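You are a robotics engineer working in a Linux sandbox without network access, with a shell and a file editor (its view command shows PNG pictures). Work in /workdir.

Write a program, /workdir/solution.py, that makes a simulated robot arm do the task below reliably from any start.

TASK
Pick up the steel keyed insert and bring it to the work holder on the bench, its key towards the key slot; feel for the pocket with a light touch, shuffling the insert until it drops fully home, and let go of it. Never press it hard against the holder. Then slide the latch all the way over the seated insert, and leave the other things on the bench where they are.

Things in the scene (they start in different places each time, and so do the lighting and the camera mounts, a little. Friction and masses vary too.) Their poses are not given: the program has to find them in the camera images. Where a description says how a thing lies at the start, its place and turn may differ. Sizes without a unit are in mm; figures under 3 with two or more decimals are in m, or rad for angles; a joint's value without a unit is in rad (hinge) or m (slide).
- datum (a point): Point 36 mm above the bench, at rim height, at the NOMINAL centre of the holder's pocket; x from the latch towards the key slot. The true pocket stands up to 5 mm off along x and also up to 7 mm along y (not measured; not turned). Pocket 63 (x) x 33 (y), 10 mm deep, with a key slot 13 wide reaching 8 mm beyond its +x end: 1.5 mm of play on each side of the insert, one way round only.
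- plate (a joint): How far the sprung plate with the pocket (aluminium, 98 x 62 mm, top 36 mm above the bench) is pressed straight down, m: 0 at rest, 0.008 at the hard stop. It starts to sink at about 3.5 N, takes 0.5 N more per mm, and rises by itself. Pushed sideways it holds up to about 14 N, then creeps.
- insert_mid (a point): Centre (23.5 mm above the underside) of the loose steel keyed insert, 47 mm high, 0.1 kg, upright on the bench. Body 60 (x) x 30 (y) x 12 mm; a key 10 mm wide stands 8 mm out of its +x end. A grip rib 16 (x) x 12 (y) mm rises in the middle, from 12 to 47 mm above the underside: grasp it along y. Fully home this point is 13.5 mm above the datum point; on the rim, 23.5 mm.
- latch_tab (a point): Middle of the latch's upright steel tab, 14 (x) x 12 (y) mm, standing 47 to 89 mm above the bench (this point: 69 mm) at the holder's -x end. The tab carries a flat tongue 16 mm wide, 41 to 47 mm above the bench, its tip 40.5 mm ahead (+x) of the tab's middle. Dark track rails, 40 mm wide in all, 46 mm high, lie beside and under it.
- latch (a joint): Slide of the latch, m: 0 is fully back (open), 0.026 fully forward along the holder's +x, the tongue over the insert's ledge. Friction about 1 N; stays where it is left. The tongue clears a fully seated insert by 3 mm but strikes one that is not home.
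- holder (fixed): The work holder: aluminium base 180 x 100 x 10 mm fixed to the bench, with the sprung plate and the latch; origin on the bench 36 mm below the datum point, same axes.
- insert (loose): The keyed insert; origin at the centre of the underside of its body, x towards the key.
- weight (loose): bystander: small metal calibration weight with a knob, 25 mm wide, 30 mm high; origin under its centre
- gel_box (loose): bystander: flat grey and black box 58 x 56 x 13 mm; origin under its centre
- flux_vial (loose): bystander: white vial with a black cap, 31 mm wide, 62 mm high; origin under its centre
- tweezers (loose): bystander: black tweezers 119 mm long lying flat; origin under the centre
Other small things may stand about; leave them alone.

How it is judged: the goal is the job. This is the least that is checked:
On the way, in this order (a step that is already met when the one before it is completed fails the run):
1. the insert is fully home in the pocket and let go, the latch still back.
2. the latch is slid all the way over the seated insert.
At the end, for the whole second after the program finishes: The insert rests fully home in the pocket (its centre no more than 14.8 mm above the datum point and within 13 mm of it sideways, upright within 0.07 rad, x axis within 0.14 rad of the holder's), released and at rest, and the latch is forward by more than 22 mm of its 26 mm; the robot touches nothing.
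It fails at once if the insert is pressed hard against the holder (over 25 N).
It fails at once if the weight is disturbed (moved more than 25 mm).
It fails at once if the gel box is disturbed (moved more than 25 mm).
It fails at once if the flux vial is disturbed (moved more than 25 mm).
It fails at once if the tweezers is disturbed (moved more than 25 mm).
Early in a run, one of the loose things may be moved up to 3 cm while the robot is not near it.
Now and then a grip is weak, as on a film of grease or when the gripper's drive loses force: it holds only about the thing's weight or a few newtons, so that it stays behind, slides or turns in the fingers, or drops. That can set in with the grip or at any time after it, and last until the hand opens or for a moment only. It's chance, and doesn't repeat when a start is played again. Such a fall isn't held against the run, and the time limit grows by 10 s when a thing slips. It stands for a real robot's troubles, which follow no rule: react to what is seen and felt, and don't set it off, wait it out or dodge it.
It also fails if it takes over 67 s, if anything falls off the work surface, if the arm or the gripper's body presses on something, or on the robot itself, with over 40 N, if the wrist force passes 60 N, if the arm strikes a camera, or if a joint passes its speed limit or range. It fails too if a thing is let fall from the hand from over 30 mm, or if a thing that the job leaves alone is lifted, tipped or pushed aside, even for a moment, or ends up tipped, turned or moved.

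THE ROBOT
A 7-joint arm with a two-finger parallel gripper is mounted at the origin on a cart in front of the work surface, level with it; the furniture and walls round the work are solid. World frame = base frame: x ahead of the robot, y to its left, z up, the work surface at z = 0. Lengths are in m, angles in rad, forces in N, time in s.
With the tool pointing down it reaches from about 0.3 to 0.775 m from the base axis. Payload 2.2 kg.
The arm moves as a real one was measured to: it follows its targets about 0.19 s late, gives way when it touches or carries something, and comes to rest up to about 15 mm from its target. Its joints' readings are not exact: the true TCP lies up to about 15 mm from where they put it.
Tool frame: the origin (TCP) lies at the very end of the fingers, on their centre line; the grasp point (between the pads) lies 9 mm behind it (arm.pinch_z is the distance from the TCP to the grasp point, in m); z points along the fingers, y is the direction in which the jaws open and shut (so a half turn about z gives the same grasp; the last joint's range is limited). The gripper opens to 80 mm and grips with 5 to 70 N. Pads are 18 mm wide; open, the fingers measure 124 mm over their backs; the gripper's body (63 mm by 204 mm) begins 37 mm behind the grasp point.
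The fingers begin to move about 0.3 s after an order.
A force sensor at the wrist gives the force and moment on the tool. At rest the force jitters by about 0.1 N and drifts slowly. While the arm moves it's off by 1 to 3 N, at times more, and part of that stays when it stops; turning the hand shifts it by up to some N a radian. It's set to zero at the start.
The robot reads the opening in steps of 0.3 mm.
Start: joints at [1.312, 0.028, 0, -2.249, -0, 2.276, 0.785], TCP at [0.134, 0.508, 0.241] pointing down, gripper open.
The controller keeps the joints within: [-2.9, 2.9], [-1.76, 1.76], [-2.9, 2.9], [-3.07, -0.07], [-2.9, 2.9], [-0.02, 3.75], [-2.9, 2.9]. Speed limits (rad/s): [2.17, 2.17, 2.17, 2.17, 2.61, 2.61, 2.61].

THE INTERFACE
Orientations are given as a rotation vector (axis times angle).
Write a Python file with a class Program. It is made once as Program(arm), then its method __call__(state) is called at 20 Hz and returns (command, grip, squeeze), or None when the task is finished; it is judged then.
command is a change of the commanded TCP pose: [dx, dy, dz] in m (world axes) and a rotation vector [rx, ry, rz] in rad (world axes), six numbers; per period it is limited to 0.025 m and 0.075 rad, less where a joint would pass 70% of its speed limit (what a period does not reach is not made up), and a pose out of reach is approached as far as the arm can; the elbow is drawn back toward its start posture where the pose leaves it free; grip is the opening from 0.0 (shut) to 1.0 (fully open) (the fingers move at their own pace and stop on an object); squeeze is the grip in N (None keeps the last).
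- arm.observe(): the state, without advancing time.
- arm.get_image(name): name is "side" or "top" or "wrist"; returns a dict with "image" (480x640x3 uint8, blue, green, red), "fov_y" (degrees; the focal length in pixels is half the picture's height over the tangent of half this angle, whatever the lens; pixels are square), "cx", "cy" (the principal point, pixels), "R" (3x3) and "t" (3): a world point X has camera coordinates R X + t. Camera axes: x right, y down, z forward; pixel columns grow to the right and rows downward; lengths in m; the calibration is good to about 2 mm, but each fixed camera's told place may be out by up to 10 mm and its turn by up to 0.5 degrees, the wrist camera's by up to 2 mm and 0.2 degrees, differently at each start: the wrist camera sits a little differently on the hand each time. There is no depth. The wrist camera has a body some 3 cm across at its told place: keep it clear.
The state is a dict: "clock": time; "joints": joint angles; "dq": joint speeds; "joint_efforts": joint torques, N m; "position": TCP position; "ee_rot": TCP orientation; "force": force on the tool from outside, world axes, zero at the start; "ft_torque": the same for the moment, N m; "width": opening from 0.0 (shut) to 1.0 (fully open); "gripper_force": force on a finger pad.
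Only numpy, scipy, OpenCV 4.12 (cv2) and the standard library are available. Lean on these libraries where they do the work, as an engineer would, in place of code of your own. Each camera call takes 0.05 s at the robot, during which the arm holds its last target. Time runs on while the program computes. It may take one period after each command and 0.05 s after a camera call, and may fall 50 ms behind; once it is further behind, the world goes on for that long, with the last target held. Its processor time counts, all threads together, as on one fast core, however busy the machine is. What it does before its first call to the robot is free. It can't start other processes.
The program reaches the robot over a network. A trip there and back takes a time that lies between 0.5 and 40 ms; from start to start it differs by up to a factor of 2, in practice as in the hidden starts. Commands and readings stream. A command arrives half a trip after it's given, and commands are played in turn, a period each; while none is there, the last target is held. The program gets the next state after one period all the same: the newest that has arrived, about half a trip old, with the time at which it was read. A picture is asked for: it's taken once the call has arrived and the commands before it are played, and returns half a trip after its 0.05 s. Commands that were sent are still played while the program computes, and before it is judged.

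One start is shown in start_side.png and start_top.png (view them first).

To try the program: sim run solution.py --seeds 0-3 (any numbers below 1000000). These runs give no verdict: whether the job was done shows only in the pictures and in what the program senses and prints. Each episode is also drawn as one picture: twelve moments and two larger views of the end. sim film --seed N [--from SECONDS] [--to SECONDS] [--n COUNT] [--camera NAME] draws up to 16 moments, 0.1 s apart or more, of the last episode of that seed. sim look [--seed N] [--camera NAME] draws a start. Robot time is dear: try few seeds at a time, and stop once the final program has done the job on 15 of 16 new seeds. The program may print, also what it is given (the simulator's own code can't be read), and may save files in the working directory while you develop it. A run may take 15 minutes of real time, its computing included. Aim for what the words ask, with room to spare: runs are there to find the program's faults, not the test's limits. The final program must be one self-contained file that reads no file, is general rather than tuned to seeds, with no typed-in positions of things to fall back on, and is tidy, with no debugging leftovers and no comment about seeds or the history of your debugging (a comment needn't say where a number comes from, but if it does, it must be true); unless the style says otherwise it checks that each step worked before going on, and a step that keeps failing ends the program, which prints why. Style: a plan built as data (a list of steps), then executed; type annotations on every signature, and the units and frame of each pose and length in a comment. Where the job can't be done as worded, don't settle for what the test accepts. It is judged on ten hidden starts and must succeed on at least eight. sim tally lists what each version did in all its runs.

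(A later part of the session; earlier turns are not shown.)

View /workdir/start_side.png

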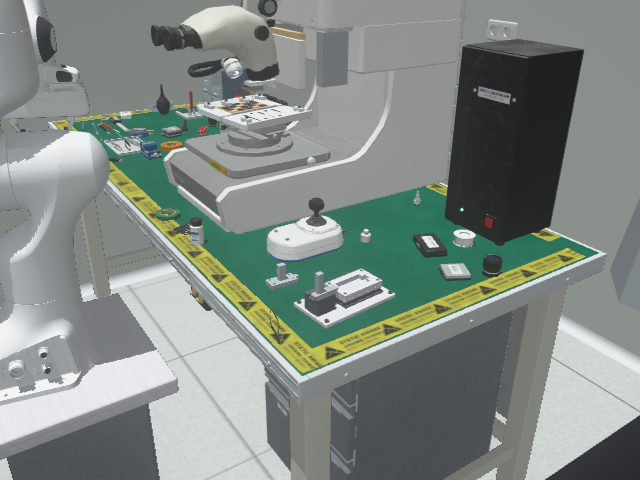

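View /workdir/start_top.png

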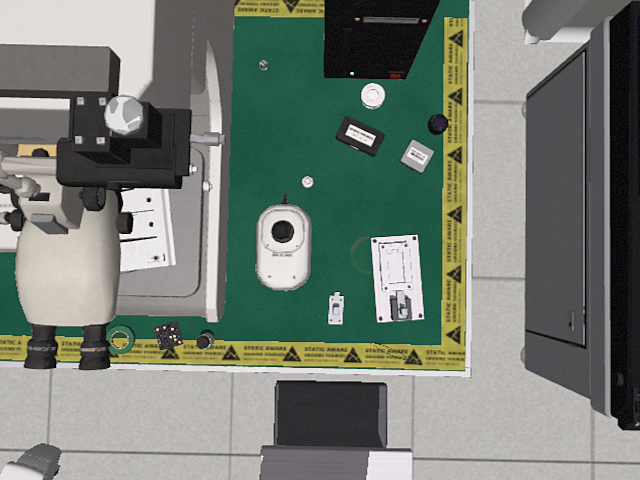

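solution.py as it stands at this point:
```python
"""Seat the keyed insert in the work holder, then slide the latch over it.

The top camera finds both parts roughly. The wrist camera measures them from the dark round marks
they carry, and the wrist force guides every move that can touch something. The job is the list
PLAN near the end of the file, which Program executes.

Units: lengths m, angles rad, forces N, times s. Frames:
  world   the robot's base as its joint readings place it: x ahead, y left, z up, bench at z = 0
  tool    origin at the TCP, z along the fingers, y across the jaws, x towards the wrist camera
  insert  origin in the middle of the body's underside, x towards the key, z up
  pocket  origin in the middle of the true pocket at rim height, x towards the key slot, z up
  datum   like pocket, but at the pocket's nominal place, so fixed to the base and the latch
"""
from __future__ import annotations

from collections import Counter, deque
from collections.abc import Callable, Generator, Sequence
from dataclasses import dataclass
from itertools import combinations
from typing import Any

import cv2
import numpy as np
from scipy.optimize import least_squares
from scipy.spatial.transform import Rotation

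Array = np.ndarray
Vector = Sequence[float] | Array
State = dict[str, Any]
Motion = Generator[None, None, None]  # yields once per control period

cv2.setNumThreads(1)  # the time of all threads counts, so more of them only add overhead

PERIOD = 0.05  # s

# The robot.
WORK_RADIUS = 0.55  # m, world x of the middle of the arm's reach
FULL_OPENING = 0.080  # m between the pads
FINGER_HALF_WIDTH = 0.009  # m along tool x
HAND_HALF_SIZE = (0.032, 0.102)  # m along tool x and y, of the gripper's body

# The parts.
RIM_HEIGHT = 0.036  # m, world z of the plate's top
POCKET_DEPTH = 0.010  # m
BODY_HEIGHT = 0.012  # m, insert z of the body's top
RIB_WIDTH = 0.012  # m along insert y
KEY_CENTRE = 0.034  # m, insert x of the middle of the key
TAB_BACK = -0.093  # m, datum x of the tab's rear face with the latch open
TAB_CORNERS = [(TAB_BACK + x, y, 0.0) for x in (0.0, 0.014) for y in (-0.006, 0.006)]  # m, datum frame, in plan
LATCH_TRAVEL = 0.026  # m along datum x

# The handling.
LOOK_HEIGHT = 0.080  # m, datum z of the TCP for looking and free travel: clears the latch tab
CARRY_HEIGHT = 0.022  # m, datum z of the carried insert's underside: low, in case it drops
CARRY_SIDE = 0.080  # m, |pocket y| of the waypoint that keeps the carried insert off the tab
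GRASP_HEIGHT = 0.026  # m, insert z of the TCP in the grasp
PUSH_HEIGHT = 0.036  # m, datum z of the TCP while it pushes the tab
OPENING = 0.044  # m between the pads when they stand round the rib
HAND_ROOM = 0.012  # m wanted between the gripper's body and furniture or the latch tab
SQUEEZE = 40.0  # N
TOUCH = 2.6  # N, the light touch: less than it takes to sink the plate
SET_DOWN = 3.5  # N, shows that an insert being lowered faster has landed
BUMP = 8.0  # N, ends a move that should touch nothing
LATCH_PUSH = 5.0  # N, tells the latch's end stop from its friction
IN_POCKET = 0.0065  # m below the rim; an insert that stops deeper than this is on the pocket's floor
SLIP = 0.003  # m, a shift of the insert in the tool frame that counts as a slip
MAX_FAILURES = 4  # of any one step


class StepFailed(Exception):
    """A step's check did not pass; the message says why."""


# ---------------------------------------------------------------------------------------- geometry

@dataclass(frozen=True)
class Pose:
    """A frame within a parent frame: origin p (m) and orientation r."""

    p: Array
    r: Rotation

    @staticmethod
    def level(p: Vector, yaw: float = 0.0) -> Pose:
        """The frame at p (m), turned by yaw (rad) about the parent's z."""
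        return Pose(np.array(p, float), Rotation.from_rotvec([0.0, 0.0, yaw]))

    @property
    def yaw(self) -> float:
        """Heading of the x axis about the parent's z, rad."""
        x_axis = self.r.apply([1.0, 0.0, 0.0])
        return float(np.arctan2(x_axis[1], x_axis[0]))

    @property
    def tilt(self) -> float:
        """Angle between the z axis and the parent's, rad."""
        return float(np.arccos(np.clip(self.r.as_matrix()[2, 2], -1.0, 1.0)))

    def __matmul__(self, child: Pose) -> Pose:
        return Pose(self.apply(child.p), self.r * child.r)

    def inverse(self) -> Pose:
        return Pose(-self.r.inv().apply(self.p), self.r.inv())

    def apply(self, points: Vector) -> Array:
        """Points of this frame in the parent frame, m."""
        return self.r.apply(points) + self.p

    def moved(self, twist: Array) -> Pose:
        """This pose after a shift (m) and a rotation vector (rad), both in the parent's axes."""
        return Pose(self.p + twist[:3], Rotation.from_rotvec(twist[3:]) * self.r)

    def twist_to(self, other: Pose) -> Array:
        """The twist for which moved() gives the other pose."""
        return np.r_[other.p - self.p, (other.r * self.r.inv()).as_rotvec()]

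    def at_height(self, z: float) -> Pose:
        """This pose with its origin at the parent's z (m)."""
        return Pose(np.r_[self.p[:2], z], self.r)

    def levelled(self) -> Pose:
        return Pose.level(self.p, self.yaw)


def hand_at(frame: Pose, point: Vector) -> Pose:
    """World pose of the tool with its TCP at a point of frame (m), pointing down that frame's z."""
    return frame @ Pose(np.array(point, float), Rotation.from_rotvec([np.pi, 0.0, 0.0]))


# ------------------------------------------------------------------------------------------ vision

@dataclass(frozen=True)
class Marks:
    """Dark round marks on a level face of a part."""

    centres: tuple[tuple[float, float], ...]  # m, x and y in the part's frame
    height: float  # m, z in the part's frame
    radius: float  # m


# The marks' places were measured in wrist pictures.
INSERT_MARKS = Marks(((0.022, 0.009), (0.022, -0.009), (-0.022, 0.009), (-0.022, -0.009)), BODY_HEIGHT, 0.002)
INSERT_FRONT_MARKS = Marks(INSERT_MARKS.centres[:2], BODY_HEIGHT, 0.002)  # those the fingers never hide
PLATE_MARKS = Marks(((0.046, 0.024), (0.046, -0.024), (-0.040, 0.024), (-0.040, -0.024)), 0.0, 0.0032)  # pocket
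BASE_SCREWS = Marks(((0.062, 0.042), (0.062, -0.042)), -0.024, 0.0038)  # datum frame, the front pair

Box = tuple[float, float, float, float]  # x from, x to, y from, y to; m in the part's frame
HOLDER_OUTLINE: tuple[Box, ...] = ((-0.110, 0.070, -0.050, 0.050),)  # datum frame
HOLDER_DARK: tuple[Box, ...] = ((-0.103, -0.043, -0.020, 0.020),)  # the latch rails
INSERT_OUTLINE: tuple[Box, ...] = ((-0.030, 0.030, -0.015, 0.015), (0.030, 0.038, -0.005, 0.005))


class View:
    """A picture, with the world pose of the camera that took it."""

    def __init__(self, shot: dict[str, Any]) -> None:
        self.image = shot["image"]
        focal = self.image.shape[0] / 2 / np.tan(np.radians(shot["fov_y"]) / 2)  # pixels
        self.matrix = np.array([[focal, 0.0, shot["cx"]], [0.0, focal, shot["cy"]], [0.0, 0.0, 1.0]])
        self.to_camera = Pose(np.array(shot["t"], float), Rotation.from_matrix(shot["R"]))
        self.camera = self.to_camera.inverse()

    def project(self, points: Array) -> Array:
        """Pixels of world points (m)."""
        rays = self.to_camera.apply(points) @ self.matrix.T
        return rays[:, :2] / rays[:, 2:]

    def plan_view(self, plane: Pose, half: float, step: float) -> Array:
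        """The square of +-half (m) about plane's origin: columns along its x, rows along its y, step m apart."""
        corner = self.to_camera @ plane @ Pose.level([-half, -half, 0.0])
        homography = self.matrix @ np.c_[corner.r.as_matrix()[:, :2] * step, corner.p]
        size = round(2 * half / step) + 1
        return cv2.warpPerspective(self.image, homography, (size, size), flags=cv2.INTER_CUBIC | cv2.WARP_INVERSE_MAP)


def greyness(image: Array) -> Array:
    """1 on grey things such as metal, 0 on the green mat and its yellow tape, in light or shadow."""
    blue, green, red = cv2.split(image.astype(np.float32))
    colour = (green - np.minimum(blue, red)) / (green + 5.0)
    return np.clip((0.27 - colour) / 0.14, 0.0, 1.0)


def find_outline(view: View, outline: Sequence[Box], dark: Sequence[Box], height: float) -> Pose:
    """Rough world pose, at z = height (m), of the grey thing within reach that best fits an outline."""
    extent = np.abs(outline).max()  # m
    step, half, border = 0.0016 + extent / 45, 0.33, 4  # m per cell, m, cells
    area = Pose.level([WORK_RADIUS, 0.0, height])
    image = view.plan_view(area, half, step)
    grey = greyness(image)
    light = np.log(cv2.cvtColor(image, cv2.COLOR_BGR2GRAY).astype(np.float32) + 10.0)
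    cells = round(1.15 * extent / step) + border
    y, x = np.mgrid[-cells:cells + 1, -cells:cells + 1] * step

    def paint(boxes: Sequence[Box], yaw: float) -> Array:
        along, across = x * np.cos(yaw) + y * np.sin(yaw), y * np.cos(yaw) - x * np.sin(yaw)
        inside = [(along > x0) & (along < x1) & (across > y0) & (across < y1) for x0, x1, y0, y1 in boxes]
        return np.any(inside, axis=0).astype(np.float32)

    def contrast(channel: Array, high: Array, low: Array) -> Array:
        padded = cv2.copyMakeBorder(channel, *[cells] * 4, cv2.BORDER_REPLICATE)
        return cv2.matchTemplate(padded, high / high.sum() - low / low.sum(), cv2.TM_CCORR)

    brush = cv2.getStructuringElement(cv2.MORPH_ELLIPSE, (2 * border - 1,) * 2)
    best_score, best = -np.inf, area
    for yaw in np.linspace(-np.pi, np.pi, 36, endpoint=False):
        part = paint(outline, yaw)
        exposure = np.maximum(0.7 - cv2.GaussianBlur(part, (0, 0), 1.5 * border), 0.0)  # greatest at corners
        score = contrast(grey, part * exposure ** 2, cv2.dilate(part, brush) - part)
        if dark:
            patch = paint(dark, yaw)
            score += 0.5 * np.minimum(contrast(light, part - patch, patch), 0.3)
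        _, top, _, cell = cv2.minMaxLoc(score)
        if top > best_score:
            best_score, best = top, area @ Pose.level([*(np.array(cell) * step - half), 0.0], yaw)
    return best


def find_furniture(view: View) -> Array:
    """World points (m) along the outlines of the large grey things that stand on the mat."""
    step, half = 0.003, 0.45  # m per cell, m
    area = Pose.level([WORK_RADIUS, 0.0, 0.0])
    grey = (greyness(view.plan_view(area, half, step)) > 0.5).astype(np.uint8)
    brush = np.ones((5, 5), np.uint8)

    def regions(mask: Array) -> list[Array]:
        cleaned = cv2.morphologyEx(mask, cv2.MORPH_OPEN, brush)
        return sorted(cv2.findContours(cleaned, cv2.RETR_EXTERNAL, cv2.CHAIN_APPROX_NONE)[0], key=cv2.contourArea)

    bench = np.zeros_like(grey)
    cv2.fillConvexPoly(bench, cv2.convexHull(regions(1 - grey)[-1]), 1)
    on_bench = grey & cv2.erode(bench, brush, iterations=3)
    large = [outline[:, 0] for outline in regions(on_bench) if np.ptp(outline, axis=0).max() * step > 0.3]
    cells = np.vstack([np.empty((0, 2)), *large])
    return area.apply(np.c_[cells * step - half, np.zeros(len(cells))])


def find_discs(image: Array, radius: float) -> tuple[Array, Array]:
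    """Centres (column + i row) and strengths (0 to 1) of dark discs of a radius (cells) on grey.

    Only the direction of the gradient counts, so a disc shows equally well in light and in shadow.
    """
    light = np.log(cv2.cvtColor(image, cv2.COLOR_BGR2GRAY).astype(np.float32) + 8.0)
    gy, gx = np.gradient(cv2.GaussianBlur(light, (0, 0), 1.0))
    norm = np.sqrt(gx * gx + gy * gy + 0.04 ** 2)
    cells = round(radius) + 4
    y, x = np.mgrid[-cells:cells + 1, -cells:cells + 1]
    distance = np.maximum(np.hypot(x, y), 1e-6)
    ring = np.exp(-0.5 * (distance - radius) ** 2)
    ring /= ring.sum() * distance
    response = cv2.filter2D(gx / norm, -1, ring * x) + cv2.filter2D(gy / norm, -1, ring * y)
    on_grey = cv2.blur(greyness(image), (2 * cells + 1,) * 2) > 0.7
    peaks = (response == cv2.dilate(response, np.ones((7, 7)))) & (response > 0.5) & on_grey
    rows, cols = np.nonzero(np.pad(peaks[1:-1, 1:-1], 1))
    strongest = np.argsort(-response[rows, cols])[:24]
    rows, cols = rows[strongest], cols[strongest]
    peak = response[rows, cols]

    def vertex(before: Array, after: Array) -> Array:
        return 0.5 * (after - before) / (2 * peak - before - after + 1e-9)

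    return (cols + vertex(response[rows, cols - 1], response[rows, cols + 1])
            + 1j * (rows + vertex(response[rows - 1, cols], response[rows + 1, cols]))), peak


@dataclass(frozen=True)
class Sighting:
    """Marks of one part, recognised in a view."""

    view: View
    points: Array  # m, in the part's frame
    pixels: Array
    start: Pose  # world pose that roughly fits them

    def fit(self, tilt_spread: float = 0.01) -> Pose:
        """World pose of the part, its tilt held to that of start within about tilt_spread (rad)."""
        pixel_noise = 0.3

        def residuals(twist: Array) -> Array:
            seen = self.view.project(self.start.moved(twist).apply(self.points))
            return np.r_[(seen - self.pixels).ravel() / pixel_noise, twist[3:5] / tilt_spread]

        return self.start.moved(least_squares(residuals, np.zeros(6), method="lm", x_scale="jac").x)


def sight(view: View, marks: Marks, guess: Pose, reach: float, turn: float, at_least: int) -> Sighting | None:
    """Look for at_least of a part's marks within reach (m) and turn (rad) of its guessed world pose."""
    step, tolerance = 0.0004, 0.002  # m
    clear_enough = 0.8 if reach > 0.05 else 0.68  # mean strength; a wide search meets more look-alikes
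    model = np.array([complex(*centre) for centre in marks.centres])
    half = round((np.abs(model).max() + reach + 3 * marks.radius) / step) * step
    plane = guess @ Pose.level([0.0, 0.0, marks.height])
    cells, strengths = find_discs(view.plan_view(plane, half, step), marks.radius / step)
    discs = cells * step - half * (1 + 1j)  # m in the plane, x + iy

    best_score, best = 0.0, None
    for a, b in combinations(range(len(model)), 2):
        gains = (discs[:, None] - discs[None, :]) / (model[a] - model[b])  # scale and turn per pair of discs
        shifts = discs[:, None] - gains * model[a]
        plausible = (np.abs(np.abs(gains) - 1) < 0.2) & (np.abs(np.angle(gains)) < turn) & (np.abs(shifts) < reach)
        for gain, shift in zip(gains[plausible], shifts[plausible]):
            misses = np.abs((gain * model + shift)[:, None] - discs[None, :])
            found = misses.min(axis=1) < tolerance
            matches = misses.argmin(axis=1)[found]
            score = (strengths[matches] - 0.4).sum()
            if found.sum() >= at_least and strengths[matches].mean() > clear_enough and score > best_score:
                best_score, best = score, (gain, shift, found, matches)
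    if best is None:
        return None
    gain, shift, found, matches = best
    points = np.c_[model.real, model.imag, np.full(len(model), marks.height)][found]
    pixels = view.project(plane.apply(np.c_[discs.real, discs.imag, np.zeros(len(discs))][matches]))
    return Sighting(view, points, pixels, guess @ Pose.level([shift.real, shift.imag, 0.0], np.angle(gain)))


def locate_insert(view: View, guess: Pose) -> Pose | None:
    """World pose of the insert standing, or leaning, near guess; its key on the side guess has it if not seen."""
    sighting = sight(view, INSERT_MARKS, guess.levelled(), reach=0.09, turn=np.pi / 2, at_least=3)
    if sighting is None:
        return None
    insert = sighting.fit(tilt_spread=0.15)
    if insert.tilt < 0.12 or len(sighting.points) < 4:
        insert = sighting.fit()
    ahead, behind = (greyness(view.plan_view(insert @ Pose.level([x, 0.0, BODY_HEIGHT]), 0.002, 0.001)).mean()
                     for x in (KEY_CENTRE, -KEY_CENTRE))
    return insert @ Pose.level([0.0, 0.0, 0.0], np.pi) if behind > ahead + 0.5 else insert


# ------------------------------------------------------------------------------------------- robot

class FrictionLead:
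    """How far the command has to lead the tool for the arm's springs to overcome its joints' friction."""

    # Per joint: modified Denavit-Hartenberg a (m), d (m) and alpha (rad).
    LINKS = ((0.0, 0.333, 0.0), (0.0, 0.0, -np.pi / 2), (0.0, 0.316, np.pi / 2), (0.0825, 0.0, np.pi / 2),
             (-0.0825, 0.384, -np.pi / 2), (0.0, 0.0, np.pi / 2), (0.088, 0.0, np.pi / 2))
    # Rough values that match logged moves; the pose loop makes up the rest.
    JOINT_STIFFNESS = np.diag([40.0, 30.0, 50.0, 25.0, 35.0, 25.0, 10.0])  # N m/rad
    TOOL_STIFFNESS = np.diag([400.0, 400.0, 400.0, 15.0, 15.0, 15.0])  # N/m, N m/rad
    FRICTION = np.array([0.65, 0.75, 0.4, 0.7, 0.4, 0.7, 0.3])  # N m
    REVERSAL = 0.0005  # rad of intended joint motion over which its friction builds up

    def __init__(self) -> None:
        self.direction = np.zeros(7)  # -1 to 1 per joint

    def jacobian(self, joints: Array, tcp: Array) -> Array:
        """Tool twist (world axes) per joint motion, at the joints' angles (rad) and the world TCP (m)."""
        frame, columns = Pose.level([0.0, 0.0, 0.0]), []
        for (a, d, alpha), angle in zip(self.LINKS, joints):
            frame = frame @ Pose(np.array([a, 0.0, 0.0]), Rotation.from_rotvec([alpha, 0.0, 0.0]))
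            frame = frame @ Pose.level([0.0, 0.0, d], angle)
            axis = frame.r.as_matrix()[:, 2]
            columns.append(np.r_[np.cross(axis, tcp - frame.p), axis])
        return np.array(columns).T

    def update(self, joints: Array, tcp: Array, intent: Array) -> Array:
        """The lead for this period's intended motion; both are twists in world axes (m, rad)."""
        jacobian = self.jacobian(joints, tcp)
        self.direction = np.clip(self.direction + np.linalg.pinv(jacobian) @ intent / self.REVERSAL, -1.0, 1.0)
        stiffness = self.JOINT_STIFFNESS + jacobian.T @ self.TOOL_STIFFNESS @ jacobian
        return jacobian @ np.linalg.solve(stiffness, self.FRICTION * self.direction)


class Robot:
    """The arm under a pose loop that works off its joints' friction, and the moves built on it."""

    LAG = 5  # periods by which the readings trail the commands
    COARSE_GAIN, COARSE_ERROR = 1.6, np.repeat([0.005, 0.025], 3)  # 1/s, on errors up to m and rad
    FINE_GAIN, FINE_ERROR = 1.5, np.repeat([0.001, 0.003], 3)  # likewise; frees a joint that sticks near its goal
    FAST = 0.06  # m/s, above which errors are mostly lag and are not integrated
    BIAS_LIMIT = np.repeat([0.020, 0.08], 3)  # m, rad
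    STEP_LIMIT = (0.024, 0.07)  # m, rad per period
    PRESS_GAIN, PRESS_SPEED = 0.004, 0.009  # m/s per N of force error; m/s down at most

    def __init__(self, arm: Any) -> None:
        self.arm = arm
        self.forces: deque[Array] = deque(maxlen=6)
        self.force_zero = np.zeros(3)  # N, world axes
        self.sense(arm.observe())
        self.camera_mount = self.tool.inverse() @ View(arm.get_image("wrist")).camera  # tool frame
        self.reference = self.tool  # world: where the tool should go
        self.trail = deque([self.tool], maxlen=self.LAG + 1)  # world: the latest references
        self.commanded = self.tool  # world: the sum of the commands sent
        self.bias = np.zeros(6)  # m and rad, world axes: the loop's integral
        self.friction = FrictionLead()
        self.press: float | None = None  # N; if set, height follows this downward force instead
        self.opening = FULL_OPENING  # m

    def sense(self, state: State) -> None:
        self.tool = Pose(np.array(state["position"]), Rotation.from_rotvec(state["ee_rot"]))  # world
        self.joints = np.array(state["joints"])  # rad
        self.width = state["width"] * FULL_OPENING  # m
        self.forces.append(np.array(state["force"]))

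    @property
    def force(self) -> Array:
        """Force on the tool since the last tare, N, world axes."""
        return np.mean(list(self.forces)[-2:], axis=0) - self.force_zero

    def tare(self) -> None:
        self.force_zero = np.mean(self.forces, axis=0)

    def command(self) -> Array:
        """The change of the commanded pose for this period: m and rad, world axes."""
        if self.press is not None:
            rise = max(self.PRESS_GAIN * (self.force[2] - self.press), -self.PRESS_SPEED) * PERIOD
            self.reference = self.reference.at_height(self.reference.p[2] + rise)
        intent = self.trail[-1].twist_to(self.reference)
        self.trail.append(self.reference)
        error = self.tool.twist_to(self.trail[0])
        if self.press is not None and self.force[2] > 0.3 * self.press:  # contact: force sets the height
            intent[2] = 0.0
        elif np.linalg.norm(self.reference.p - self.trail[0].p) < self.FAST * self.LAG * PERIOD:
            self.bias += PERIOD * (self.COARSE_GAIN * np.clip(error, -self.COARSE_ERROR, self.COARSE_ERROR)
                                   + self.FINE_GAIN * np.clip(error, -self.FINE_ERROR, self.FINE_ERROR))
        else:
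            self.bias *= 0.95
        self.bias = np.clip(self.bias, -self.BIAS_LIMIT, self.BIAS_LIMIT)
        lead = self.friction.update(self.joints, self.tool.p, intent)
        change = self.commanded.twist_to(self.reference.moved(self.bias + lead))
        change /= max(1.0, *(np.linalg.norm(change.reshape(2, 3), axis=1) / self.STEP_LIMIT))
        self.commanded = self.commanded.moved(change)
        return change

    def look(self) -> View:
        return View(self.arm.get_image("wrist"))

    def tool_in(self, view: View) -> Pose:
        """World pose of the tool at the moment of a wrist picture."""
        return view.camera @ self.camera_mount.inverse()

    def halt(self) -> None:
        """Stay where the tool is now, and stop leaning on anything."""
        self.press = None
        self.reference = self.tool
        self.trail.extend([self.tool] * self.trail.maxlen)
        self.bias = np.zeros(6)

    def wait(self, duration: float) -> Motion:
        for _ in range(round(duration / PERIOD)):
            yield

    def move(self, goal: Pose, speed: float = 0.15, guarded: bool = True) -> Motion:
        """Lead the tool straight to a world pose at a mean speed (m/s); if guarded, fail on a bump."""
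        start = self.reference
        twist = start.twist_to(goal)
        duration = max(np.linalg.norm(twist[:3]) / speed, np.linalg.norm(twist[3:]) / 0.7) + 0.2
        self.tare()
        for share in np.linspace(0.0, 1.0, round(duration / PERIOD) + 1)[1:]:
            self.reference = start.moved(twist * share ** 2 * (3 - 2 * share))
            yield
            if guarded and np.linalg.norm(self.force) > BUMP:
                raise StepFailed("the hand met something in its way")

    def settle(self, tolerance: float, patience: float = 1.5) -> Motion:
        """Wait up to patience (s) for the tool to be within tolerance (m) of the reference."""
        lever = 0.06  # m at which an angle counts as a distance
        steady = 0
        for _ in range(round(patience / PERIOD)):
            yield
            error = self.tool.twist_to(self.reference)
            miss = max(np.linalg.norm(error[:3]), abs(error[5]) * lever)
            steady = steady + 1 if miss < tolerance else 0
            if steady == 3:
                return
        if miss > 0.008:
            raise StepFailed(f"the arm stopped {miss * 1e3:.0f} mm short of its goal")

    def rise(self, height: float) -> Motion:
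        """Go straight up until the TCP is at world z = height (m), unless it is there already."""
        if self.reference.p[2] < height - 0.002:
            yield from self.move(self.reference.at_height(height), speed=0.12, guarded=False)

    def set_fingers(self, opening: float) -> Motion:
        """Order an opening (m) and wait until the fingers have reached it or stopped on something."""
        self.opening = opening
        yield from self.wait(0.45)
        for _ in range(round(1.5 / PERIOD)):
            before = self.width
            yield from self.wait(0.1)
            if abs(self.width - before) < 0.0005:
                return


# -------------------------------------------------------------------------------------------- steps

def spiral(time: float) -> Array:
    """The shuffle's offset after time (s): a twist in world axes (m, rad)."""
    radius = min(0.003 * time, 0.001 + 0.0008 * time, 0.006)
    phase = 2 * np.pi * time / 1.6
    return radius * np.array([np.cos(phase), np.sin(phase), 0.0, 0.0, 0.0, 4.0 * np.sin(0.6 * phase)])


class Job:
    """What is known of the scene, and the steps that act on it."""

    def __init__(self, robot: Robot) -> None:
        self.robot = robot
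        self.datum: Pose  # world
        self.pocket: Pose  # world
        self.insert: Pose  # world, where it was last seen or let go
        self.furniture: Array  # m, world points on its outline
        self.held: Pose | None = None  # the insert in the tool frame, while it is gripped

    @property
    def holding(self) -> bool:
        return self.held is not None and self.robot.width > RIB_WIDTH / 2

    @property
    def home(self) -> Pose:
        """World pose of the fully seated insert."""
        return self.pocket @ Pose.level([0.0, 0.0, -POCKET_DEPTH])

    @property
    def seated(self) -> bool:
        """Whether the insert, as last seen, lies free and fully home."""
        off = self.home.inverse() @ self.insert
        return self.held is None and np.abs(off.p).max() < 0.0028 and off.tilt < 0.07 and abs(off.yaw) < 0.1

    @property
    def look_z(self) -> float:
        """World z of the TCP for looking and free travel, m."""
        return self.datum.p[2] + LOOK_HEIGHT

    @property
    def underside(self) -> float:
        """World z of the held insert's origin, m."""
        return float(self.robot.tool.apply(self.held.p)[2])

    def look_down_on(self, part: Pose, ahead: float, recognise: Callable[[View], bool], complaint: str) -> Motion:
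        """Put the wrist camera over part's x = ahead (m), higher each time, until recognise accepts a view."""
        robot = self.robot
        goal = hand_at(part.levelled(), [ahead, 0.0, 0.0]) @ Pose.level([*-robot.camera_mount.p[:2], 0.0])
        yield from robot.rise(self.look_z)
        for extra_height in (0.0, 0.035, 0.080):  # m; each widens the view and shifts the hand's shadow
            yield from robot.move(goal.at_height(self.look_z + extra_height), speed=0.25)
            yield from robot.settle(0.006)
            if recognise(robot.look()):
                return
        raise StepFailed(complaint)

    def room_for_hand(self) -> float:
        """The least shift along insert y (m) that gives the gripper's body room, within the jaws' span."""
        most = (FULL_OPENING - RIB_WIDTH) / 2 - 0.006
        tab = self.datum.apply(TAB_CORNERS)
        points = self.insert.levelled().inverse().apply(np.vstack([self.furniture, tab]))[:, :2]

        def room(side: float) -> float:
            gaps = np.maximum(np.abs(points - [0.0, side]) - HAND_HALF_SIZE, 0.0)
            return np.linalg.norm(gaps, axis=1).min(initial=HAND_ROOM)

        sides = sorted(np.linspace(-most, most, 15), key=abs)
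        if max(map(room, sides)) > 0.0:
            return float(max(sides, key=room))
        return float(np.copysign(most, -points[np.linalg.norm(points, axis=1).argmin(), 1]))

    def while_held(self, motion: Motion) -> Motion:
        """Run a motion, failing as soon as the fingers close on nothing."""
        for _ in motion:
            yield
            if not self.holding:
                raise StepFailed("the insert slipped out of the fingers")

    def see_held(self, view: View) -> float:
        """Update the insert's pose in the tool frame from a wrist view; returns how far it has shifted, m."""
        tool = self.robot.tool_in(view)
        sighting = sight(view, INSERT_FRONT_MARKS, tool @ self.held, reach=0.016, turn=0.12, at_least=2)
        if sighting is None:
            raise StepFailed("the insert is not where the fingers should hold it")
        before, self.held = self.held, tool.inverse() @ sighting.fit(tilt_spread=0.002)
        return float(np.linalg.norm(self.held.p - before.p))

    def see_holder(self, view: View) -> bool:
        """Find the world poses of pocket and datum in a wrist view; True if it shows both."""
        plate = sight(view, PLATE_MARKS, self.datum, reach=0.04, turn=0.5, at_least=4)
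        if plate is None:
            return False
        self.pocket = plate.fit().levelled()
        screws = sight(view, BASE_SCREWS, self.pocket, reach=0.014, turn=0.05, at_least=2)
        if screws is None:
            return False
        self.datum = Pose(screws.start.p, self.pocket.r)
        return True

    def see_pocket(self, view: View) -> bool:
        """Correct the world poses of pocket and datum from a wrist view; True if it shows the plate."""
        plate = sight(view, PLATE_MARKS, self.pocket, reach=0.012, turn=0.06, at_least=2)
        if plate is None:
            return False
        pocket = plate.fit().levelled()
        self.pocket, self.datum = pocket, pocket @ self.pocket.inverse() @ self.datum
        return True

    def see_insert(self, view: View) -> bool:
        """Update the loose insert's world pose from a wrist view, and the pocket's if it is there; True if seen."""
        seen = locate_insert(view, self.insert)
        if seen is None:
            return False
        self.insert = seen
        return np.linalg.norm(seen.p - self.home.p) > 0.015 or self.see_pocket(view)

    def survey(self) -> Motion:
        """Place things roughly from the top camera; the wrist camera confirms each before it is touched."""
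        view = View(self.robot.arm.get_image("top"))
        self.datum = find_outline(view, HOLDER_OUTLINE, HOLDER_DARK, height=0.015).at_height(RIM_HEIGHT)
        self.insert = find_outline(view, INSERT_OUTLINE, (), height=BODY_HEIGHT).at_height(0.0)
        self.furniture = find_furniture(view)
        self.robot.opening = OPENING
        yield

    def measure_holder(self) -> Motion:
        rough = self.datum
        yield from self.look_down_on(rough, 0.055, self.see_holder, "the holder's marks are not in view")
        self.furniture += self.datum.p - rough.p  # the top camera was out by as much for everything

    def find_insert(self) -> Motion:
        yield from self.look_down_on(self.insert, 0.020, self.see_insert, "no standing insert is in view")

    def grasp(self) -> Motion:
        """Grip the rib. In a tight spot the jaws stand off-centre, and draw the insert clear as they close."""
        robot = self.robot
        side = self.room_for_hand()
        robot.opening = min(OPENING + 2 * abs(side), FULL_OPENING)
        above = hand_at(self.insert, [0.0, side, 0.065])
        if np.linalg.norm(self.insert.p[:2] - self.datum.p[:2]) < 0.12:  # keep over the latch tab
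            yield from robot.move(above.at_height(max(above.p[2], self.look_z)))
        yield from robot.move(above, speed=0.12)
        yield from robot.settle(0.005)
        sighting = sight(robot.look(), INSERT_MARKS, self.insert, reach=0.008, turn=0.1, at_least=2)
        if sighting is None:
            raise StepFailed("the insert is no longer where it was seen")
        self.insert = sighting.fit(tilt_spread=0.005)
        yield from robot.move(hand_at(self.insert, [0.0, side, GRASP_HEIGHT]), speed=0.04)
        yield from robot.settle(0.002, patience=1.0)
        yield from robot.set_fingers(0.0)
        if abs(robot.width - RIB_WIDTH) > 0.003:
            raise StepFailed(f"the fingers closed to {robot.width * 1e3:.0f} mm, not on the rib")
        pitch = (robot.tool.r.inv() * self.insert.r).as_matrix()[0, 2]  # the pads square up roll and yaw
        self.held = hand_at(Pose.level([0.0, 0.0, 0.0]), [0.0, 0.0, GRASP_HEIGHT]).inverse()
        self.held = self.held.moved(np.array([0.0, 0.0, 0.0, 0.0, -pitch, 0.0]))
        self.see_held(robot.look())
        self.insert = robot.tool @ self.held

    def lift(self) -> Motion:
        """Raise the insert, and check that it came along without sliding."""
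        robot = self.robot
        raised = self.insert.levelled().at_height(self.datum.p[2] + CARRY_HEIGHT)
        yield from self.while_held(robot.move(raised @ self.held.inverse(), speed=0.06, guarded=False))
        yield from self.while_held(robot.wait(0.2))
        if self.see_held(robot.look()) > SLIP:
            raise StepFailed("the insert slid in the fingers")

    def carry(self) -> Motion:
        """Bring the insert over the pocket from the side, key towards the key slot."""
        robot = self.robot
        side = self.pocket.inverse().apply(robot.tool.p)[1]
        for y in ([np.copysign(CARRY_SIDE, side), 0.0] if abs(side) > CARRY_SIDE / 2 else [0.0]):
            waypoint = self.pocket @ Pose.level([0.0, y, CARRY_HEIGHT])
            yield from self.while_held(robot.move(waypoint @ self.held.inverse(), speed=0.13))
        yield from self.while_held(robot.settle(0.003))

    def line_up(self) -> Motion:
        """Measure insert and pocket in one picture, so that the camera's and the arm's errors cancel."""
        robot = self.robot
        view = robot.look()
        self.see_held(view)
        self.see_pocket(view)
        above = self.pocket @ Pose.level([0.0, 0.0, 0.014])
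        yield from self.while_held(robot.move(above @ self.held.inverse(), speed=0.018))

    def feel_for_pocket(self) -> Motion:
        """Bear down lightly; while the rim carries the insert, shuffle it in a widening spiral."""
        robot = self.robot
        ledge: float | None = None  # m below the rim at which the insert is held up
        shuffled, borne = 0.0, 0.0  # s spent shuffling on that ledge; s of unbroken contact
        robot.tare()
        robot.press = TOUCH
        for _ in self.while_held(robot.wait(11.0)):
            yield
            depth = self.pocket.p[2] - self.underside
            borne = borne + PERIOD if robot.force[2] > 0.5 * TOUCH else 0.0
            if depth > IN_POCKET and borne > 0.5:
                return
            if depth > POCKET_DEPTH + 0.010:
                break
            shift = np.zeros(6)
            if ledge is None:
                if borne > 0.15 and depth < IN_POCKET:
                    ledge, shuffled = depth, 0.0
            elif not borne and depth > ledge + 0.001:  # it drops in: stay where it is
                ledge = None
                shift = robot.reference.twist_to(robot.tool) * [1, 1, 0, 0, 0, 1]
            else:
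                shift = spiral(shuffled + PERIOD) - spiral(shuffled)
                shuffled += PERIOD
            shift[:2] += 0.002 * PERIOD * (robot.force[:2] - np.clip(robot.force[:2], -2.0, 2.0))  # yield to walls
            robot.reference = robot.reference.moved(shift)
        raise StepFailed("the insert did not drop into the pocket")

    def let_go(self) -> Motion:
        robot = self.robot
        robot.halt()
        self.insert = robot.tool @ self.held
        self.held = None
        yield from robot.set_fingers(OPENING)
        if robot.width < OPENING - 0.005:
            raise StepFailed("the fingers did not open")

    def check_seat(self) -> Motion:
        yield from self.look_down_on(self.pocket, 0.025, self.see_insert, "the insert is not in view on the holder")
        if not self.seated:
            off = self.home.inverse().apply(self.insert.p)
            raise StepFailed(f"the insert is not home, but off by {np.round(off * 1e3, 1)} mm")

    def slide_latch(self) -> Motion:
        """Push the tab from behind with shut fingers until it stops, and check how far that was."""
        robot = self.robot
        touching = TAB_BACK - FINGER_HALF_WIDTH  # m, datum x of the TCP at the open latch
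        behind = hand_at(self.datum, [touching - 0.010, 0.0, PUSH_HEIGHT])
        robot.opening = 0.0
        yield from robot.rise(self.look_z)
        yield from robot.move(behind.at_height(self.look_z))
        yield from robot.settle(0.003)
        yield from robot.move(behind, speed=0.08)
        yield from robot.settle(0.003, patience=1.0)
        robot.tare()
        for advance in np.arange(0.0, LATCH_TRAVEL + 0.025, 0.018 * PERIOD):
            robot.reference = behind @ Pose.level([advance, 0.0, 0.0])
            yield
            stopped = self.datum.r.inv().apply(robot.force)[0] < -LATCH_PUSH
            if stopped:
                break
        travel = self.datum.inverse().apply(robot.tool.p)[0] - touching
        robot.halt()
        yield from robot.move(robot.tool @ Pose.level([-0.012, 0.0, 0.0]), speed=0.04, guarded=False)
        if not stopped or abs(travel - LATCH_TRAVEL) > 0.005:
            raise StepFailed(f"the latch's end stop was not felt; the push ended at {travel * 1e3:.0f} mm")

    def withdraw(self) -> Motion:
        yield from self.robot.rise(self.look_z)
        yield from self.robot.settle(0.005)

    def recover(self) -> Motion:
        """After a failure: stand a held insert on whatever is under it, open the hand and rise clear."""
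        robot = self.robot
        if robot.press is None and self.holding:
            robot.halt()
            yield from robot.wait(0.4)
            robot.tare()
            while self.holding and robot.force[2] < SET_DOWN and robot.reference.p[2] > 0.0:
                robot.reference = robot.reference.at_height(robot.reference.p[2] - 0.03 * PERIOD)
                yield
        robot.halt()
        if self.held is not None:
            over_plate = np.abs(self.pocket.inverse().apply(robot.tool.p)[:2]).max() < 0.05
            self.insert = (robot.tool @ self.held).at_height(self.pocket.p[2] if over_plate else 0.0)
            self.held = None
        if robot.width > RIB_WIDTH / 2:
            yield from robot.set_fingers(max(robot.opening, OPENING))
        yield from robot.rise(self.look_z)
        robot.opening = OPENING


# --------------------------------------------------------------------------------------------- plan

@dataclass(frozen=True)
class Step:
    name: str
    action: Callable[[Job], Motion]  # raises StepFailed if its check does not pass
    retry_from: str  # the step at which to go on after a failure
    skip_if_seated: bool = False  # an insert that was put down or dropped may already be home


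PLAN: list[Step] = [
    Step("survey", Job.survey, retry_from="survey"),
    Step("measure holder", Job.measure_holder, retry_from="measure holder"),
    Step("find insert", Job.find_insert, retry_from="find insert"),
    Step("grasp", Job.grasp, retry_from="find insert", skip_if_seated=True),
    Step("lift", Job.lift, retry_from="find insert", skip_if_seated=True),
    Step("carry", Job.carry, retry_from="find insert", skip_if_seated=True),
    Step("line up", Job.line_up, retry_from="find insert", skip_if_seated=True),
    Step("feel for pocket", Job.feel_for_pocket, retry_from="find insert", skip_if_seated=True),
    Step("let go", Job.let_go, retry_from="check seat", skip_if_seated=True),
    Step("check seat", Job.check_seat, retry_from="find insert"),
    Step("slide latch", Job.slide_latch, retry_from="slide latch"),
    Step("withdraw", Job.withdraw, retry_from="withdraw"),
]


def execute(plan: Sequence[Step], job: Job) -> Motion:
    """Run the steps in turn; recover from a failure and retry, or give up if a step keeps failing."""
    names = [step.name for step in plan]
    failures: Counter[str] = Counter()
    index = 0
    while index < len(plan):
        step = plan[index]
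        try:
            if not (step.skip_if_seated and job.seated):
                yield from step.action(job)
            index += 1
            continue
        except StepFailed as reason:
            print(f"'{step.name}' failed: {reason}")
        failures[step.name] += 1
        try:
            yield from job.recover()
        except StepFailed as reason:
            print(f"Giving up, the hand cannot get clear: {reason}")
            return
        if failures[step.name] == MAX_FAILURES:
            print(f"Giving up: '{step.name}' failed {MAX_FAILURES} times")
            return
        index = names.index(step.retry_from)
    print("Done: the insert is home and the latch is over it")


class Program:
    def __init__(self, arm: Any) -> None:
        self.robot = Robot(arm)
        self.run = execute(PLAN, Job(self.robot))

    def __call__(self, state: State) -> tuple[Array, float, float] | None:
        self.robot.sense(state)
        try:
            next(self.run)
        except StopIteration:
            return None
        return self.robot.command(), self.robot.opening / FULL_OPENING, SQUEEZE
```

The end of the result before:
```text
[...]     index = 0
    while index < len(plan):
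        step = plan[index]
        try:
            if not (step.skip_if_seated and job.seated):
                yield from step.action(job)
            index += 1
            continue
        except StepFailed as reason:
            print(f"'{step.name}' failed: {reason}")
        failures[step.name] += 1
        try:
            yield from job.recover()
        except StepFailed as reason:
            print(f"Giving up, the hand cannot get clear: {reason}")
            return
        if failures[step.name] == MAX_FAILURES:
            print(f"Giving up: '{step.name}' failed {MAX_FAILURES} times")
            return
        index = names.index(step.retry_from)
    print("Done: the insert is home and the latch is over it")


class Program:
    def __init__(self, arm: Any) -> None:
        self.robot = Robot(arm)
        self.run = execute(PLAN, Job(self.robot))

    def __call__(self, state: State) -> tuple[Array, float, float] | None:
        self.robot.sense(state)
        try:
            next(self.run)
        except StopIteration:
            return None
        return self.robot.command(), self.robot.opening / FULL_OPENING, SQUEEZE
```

```bash
cd /workdir; python3 - <<'E'
s=open('solution.py').read()
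def rep(a,b):
    global s
    assert s.count(a)>=1,a
    s=s.replace(a,b)
rep('''        view = View(self.robot.arm.get_image("top"))
''','''        robot = self.robot
        if np.linalg.norm(robot.tool.p - robot.start.p) > 0.05:
            yield from robot.move(robot.start, speed=0.25)
        view = View(robot.arm.get_image("top"))
''')
rep('''        self.robot.opening = OPENING
        yield
''','''        robot.opening = OPENING
''')
rep("        self.reference = self.tool  # world: where","        self.start = self.tool  # world; from here the arm hides nothing from the top camera\n        self.reference = self.tool  # world: where")
rep('Job.find_insert, retry_from="find insert"','Job.find_insert, retry_from="survey"')
rep("0.0, 0.0032)  # pocket\n","0.0, 0.0032)\n")
rep("# The marks' places were measured in wrist pictures.","# The marks' places were measured in wrist pictures. The plate's are in the pocket frame.")
rep("WORK_RADIUS = 0.55 ","REACH_MIDDLE = 0.55 ");rep("WORK_RADIUS","REACH_MIDDLE")
rep('''    def __init__(self, arm: Any) -> None:
        self.robot = Robot(arm)''','''    """Entry point: advances the plan by one control period per call."""

    def __init__(self, arm: Any) -> None:
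        self.robot = Robot(arm)''')
rep('''raise StepFailed(f"the latch's end stop was not felt; the push ended at {travel * 1e3:.0f} mm")''','''raise StepFailed(f"no end stop where it belongs; the push ended after {travel * 1e3:.0f} mm")''')
open('solution.py','w').write(s)
E
cat > inj3.py <<'E'
_fo=find_outline;_n=[]
def find_outline(v,o,d,height):
    p=_fo(v,o,d,height);_n.append(1)
    return p.moved(np.array([.2,-.1,0,0,0,0])) if len(_n)==2 else p
E
cat solution.py hooks.py inj3.py > dev.py; sim run dev.py --seeds 16
i=17; for w in "'carry',14" "'line up',2"; do (cat solution.py hooks.py; echo "WHEN=($w)"; cat inj2.py) > dev$i.py; sim run dev$i.py --seeds $i; i=$((i+1)); done
```

```text
seed 16: ran (39.44 s, 0.7 s of it while the program computed)
  peaks (forces smoothed over 0.04 s; joint_speed as a share of its limit): {'wrist_N': 6.9, 'joint_speed': 0.41}
  printed:
      0.1 survey [ 555.69 -204.62   36.  ] y0.000 t0.000 [ 657.11 -129.33    0.  ] y-0.349 t0.000
      3.9 measure holder [ 561.16 -215.56   41.51] y-0.055 t0.000 off [-2.31 -5.92  0.  ]
    'find insert' failed: no standing insert is in view
     11.2 survey [ 555.69 -204.62   36.  ] y0.000 t0.000 [449.78 -46.44   0.  ] y-0.349 t0.000
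     15.0 measure holder [ 561.2  -215.73   41.42] y-0.055 t0.000 off [-2.35 -6.01  0.  ]
     17.0 find insert [460.92 -42.71   4.18] y-0.253 t0.000
     20.9 grasp [-1.33 -0.1  24.11] y0.004 t0.001 w11.6
     22.3 lift [-1.34  0.02 24.06] y-0.002 t0.001 w11.6
     25.8 line up [ 0.34  2.07 27.51] y0.004 t0.005 F[-0.09 -0.06  0.1 ] held [-1.42  0.16 24.06]
     29.4 feel for pocket [-0.42  0.12 -0.32] y0.002 t0.003 F[-0.48  0.2   2.53] held [-1.42  0.16 24.06]
     31.9 check seat [-0.43 -1.05  0.04] y-0.010 t0.001
     37.2 slide latch 26.2509707940052
    Done: the insert is home and the latch is over it
    d/run_1799220458.542.pkl
seed 16 drawn, picture: /workdir/pics/film_22_16.png
1 run
seed 17: ran (39.1 s, 0.43 s of it while the program computed)
  peaks (forces smoothed over 0.04 s; joint_speed as a share of its limit): {'wrist_N': 7.35, 'joint_speed': 0.41}
  printed:
      0.1 survey [ 628.49 -160.13   36.  ] y0.000 t0.000 [442.44  63.56   0.  ] y-0.349 t0.000
      4.0 measure holder [ 636.25 -180.55   42.42] y-0.049 t0.000 off [-6.   -0.91  0.  ]
      6.2 find insert [461.71  35.79   5.29] y-0.330 t0.001
     10.7 grasp [-1.52 -0.09 23.98] y0.002 t0.003 w11.6
     12.2 lift [-1.11 -0.43 23.37] y0.012 t0.003 w11.6
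    'carry' failed: the insert slipped out of the fingers
     15.2 find insert [546.13 -31.66   3.39] y-0.142 t0.001
     19.5 grasp [-1.92 -0.07 23.76] y0.006 t0.003 w11.6
     20.9 lift [-1.7  -0.26 23.65] y0.010 t0.003 w11.6
     25.2 line up [-1.14  2.09 26.51] y0.002 t0.004 F[0.32 0.4  0.07] held [-1.54 -0.6  23.17]
     28.6 feel for pocket [0.46 0.09 0.38] y-0.002 t0.001 F[-0.62  1.84  2.32] held [-1.54 -0.6  23.17]
     31.2 check seat [ 1.52 -1.45 -0.17] y0.000 t0.001
     36.6 slide latch 24.06767555247038
    Done: the insert is home and the latch is over it
    d/run_1799220527.542.pkl
seed 17 drawn, picture: /workdir/pics/film_23_17.png
1 run
seed 18: ran (25.59 s, 0.31 s of it while the program computed)
  peaks (forces smoothed over 0.04 s; joint_speed as a share of its limit): {'wrist_N': 7.68, 'joint_speed': 0.3}
  printed:
      0.1 survey [523.33 -95.42  36.  ] y-0.175 t0.000 [420.44 134.44   0.  ] y-0.175 t0.000
      3.5 measure holder [ 524.73 -110.94   41.27] y-0.172 t0.000 off [1.18 1.32 0.  ]
      5.4 find insert [424.66 154.04   4.81] y-0.187 t0.005
     10.2 grasp [-1.82  0.59 23.43] y0.004 t0.002 w11.6
     11.7 lift [-1.78  0.57 23.38] y0.004 t0.002 w11.6
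     15.7 line up [ 0.31  1.22 29.69] y-0.001 t0.001 F[0.2  0.15 1.21] held [-1.85  0.56 23.51]
    'feel for pocket' failed: the insert slipped out of the fingers
     17.4 find insert [ 525.39 -109.34   30.88] y-0.172 t0.001
     17.9 check seat [ 0.51  1.39 -0.43] y0.000 t0.001
     23.3 slide latch 25.02895897553433
    Done: the insert is home and the latch is over it
    d/run_1799220593.220.pkl
seed 18 drawn, picture: /workdir/pics/film_24_18.png
1 run
```

```bash
cd /workdir; sim run solution.py --seeds 1000-1007
```

```text
seed 1000: ran (29.79 s, 0.38 s of it while the program computed)
  peaks (forces smoothed over 0.04 s; joint_speed as a share of its limit): {'wrist_N': 7.16, 'joint_speed': 0.31}
  printed:
    Done: the insert is home and the latch is over it
seed 1001: ran (29.52 s, 0.37 s of it while the program computed)
  peaks (forces smoothed over 0.04 s; joint_speed as a share of its limit): {'wrist_N': 7.35, 'joint_speed': 0.55}
  printed:
    Done: the insert is home and the latch is over it
seed 1002: ran (36.13 s, 0.48 s of it while the program computed)
  peaks (forces smoothed over 0.04 s; joint_speed as a share of its limit): {'wrist_N': 7.28, 'joint_speed': 0.31}
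  printed:
    'lift' failed: the insert slipped out of the fingers
    Done: the insert is home and the latch is over it
seed 1003: ran (29.25 s, 0.43 s of it while the program computed)
  peaks (forces smoothed over 0.04 s; joint_speed as a share of its limit): {'wrist_N': 7.34, 'joint_speed': 0.4}
  printed:
    Done: the insert is home and the latch is over it
seed 1004: ran (29.18 s, 0.42 s of it while the program computed)
  peaks (forces smoothed over 0.04 s; joint_speed as a share of its limit): {'wrist_N': 7.06, 'joint_speed': 0.37}
  printed:
    Done: the insert is home and the latch is over it
seed 1005: ran (27.75 s, 0.47 s of it while the program computed)
  peaks (forces smoothed over 0.04 s; joint_speed as a share of its limit): {'wrist_N': 16.42, 'joint_speed': 0.33}
  printed:
    'grasp' failed: the fingers closed to 18 mm, not on the rib
    'grasp' failed: the hand met something in its way
    'grasp' failed: the hand met something in its way
    'grasp' failed: the hand met something in its way
    Giving up: 'grasp' failed 4 times
seed 1006: ran (28.73 s, 0.31 s of it while the program computed)
  peaks (forces smoothed over 0.04 s; joint_speed as a share of its limit): {'wrist_N': 6.95, 'joint_speed': 0.34}
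  printed:
    Done: the insert is home and the latch is over it
seed 1007: ran (28.51 s, 0.29 s of it while the program computed)
  peaks (forces smoothed over 0.04 s; joint_speed as a share of its limit): {'wrist_N': 7.45, 'joint_speed': 0.36}
  printed:
    Done: the insert is home and the latch is over it
seed 1000 drawn, picture: /workdir/pics/film_32_1000.png
seed 1001 drawn, picture: /workdir/pics/film_32_1001.png
seed 1002 drawn, picture: /workdir/pics/film_32_1002.png
seed 1003 drawn, picture: /workdir/pics/film_32_1003.png
seed 1004 drawn, picture: /workdir/pics/film_32_1004.png
seed 1005 drawn, picture: /workdir/pics/film_32_1005.png
seed 1006 drawn, picture: /workdir/pics/film_32_1006.png
seed 1007 drawn, picture: /workdir/pics/film_32_1007.png
8 run
```

View /workdir/pics/film_32_1005.png

```bash
cd /workdir; sim film --seed 1005 --from 5.5 --to 13 --n 16 --camera wrist
```

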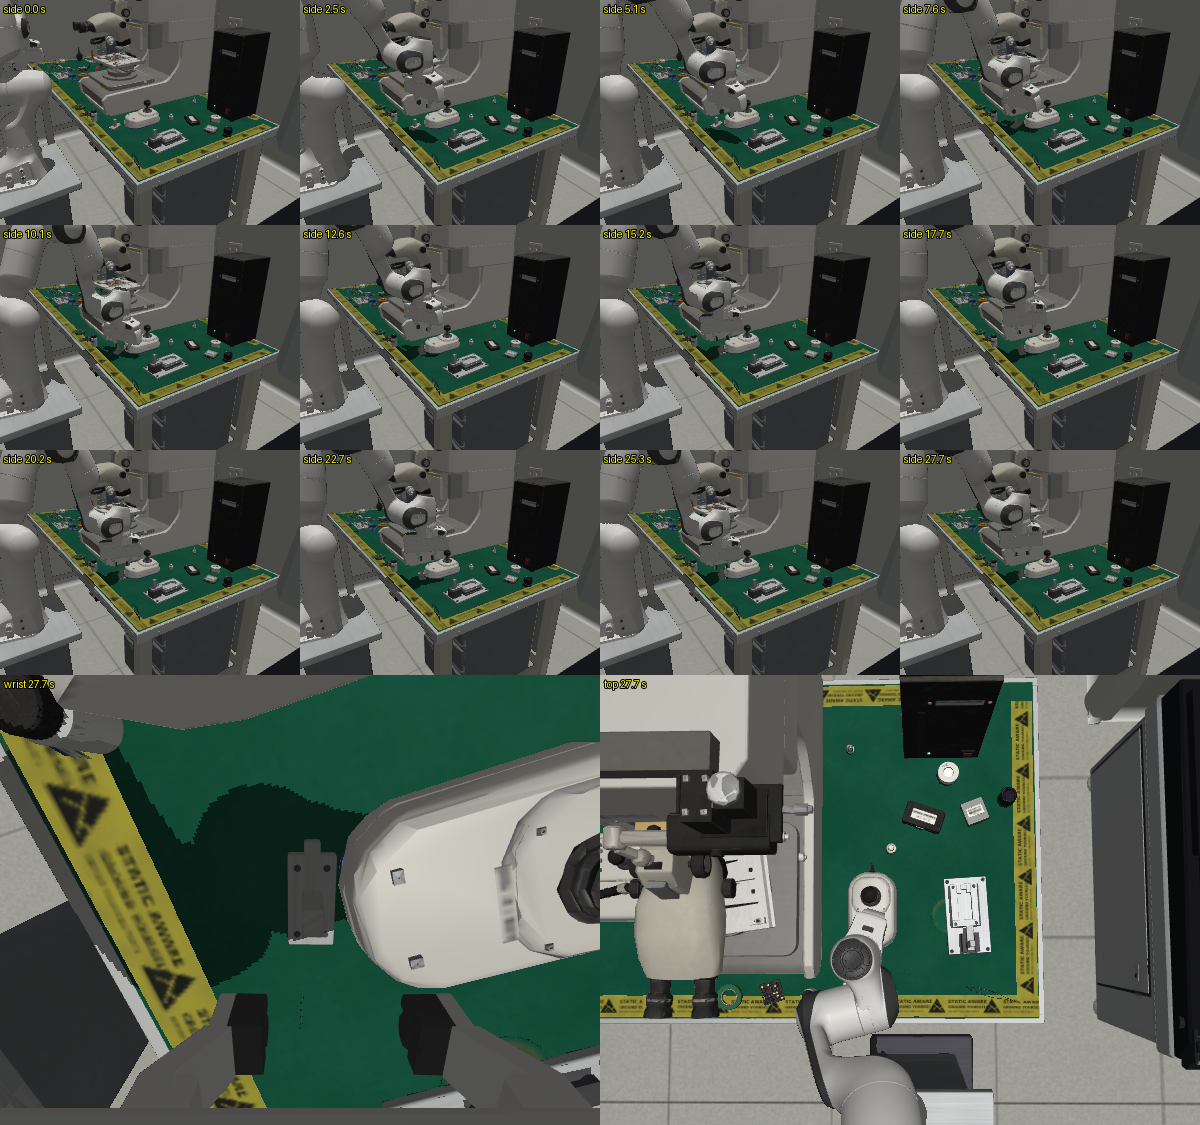

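```text
picture: /workdir/pics/part_2_1005.png
```

View /workdir/pics/part_2_1005.png

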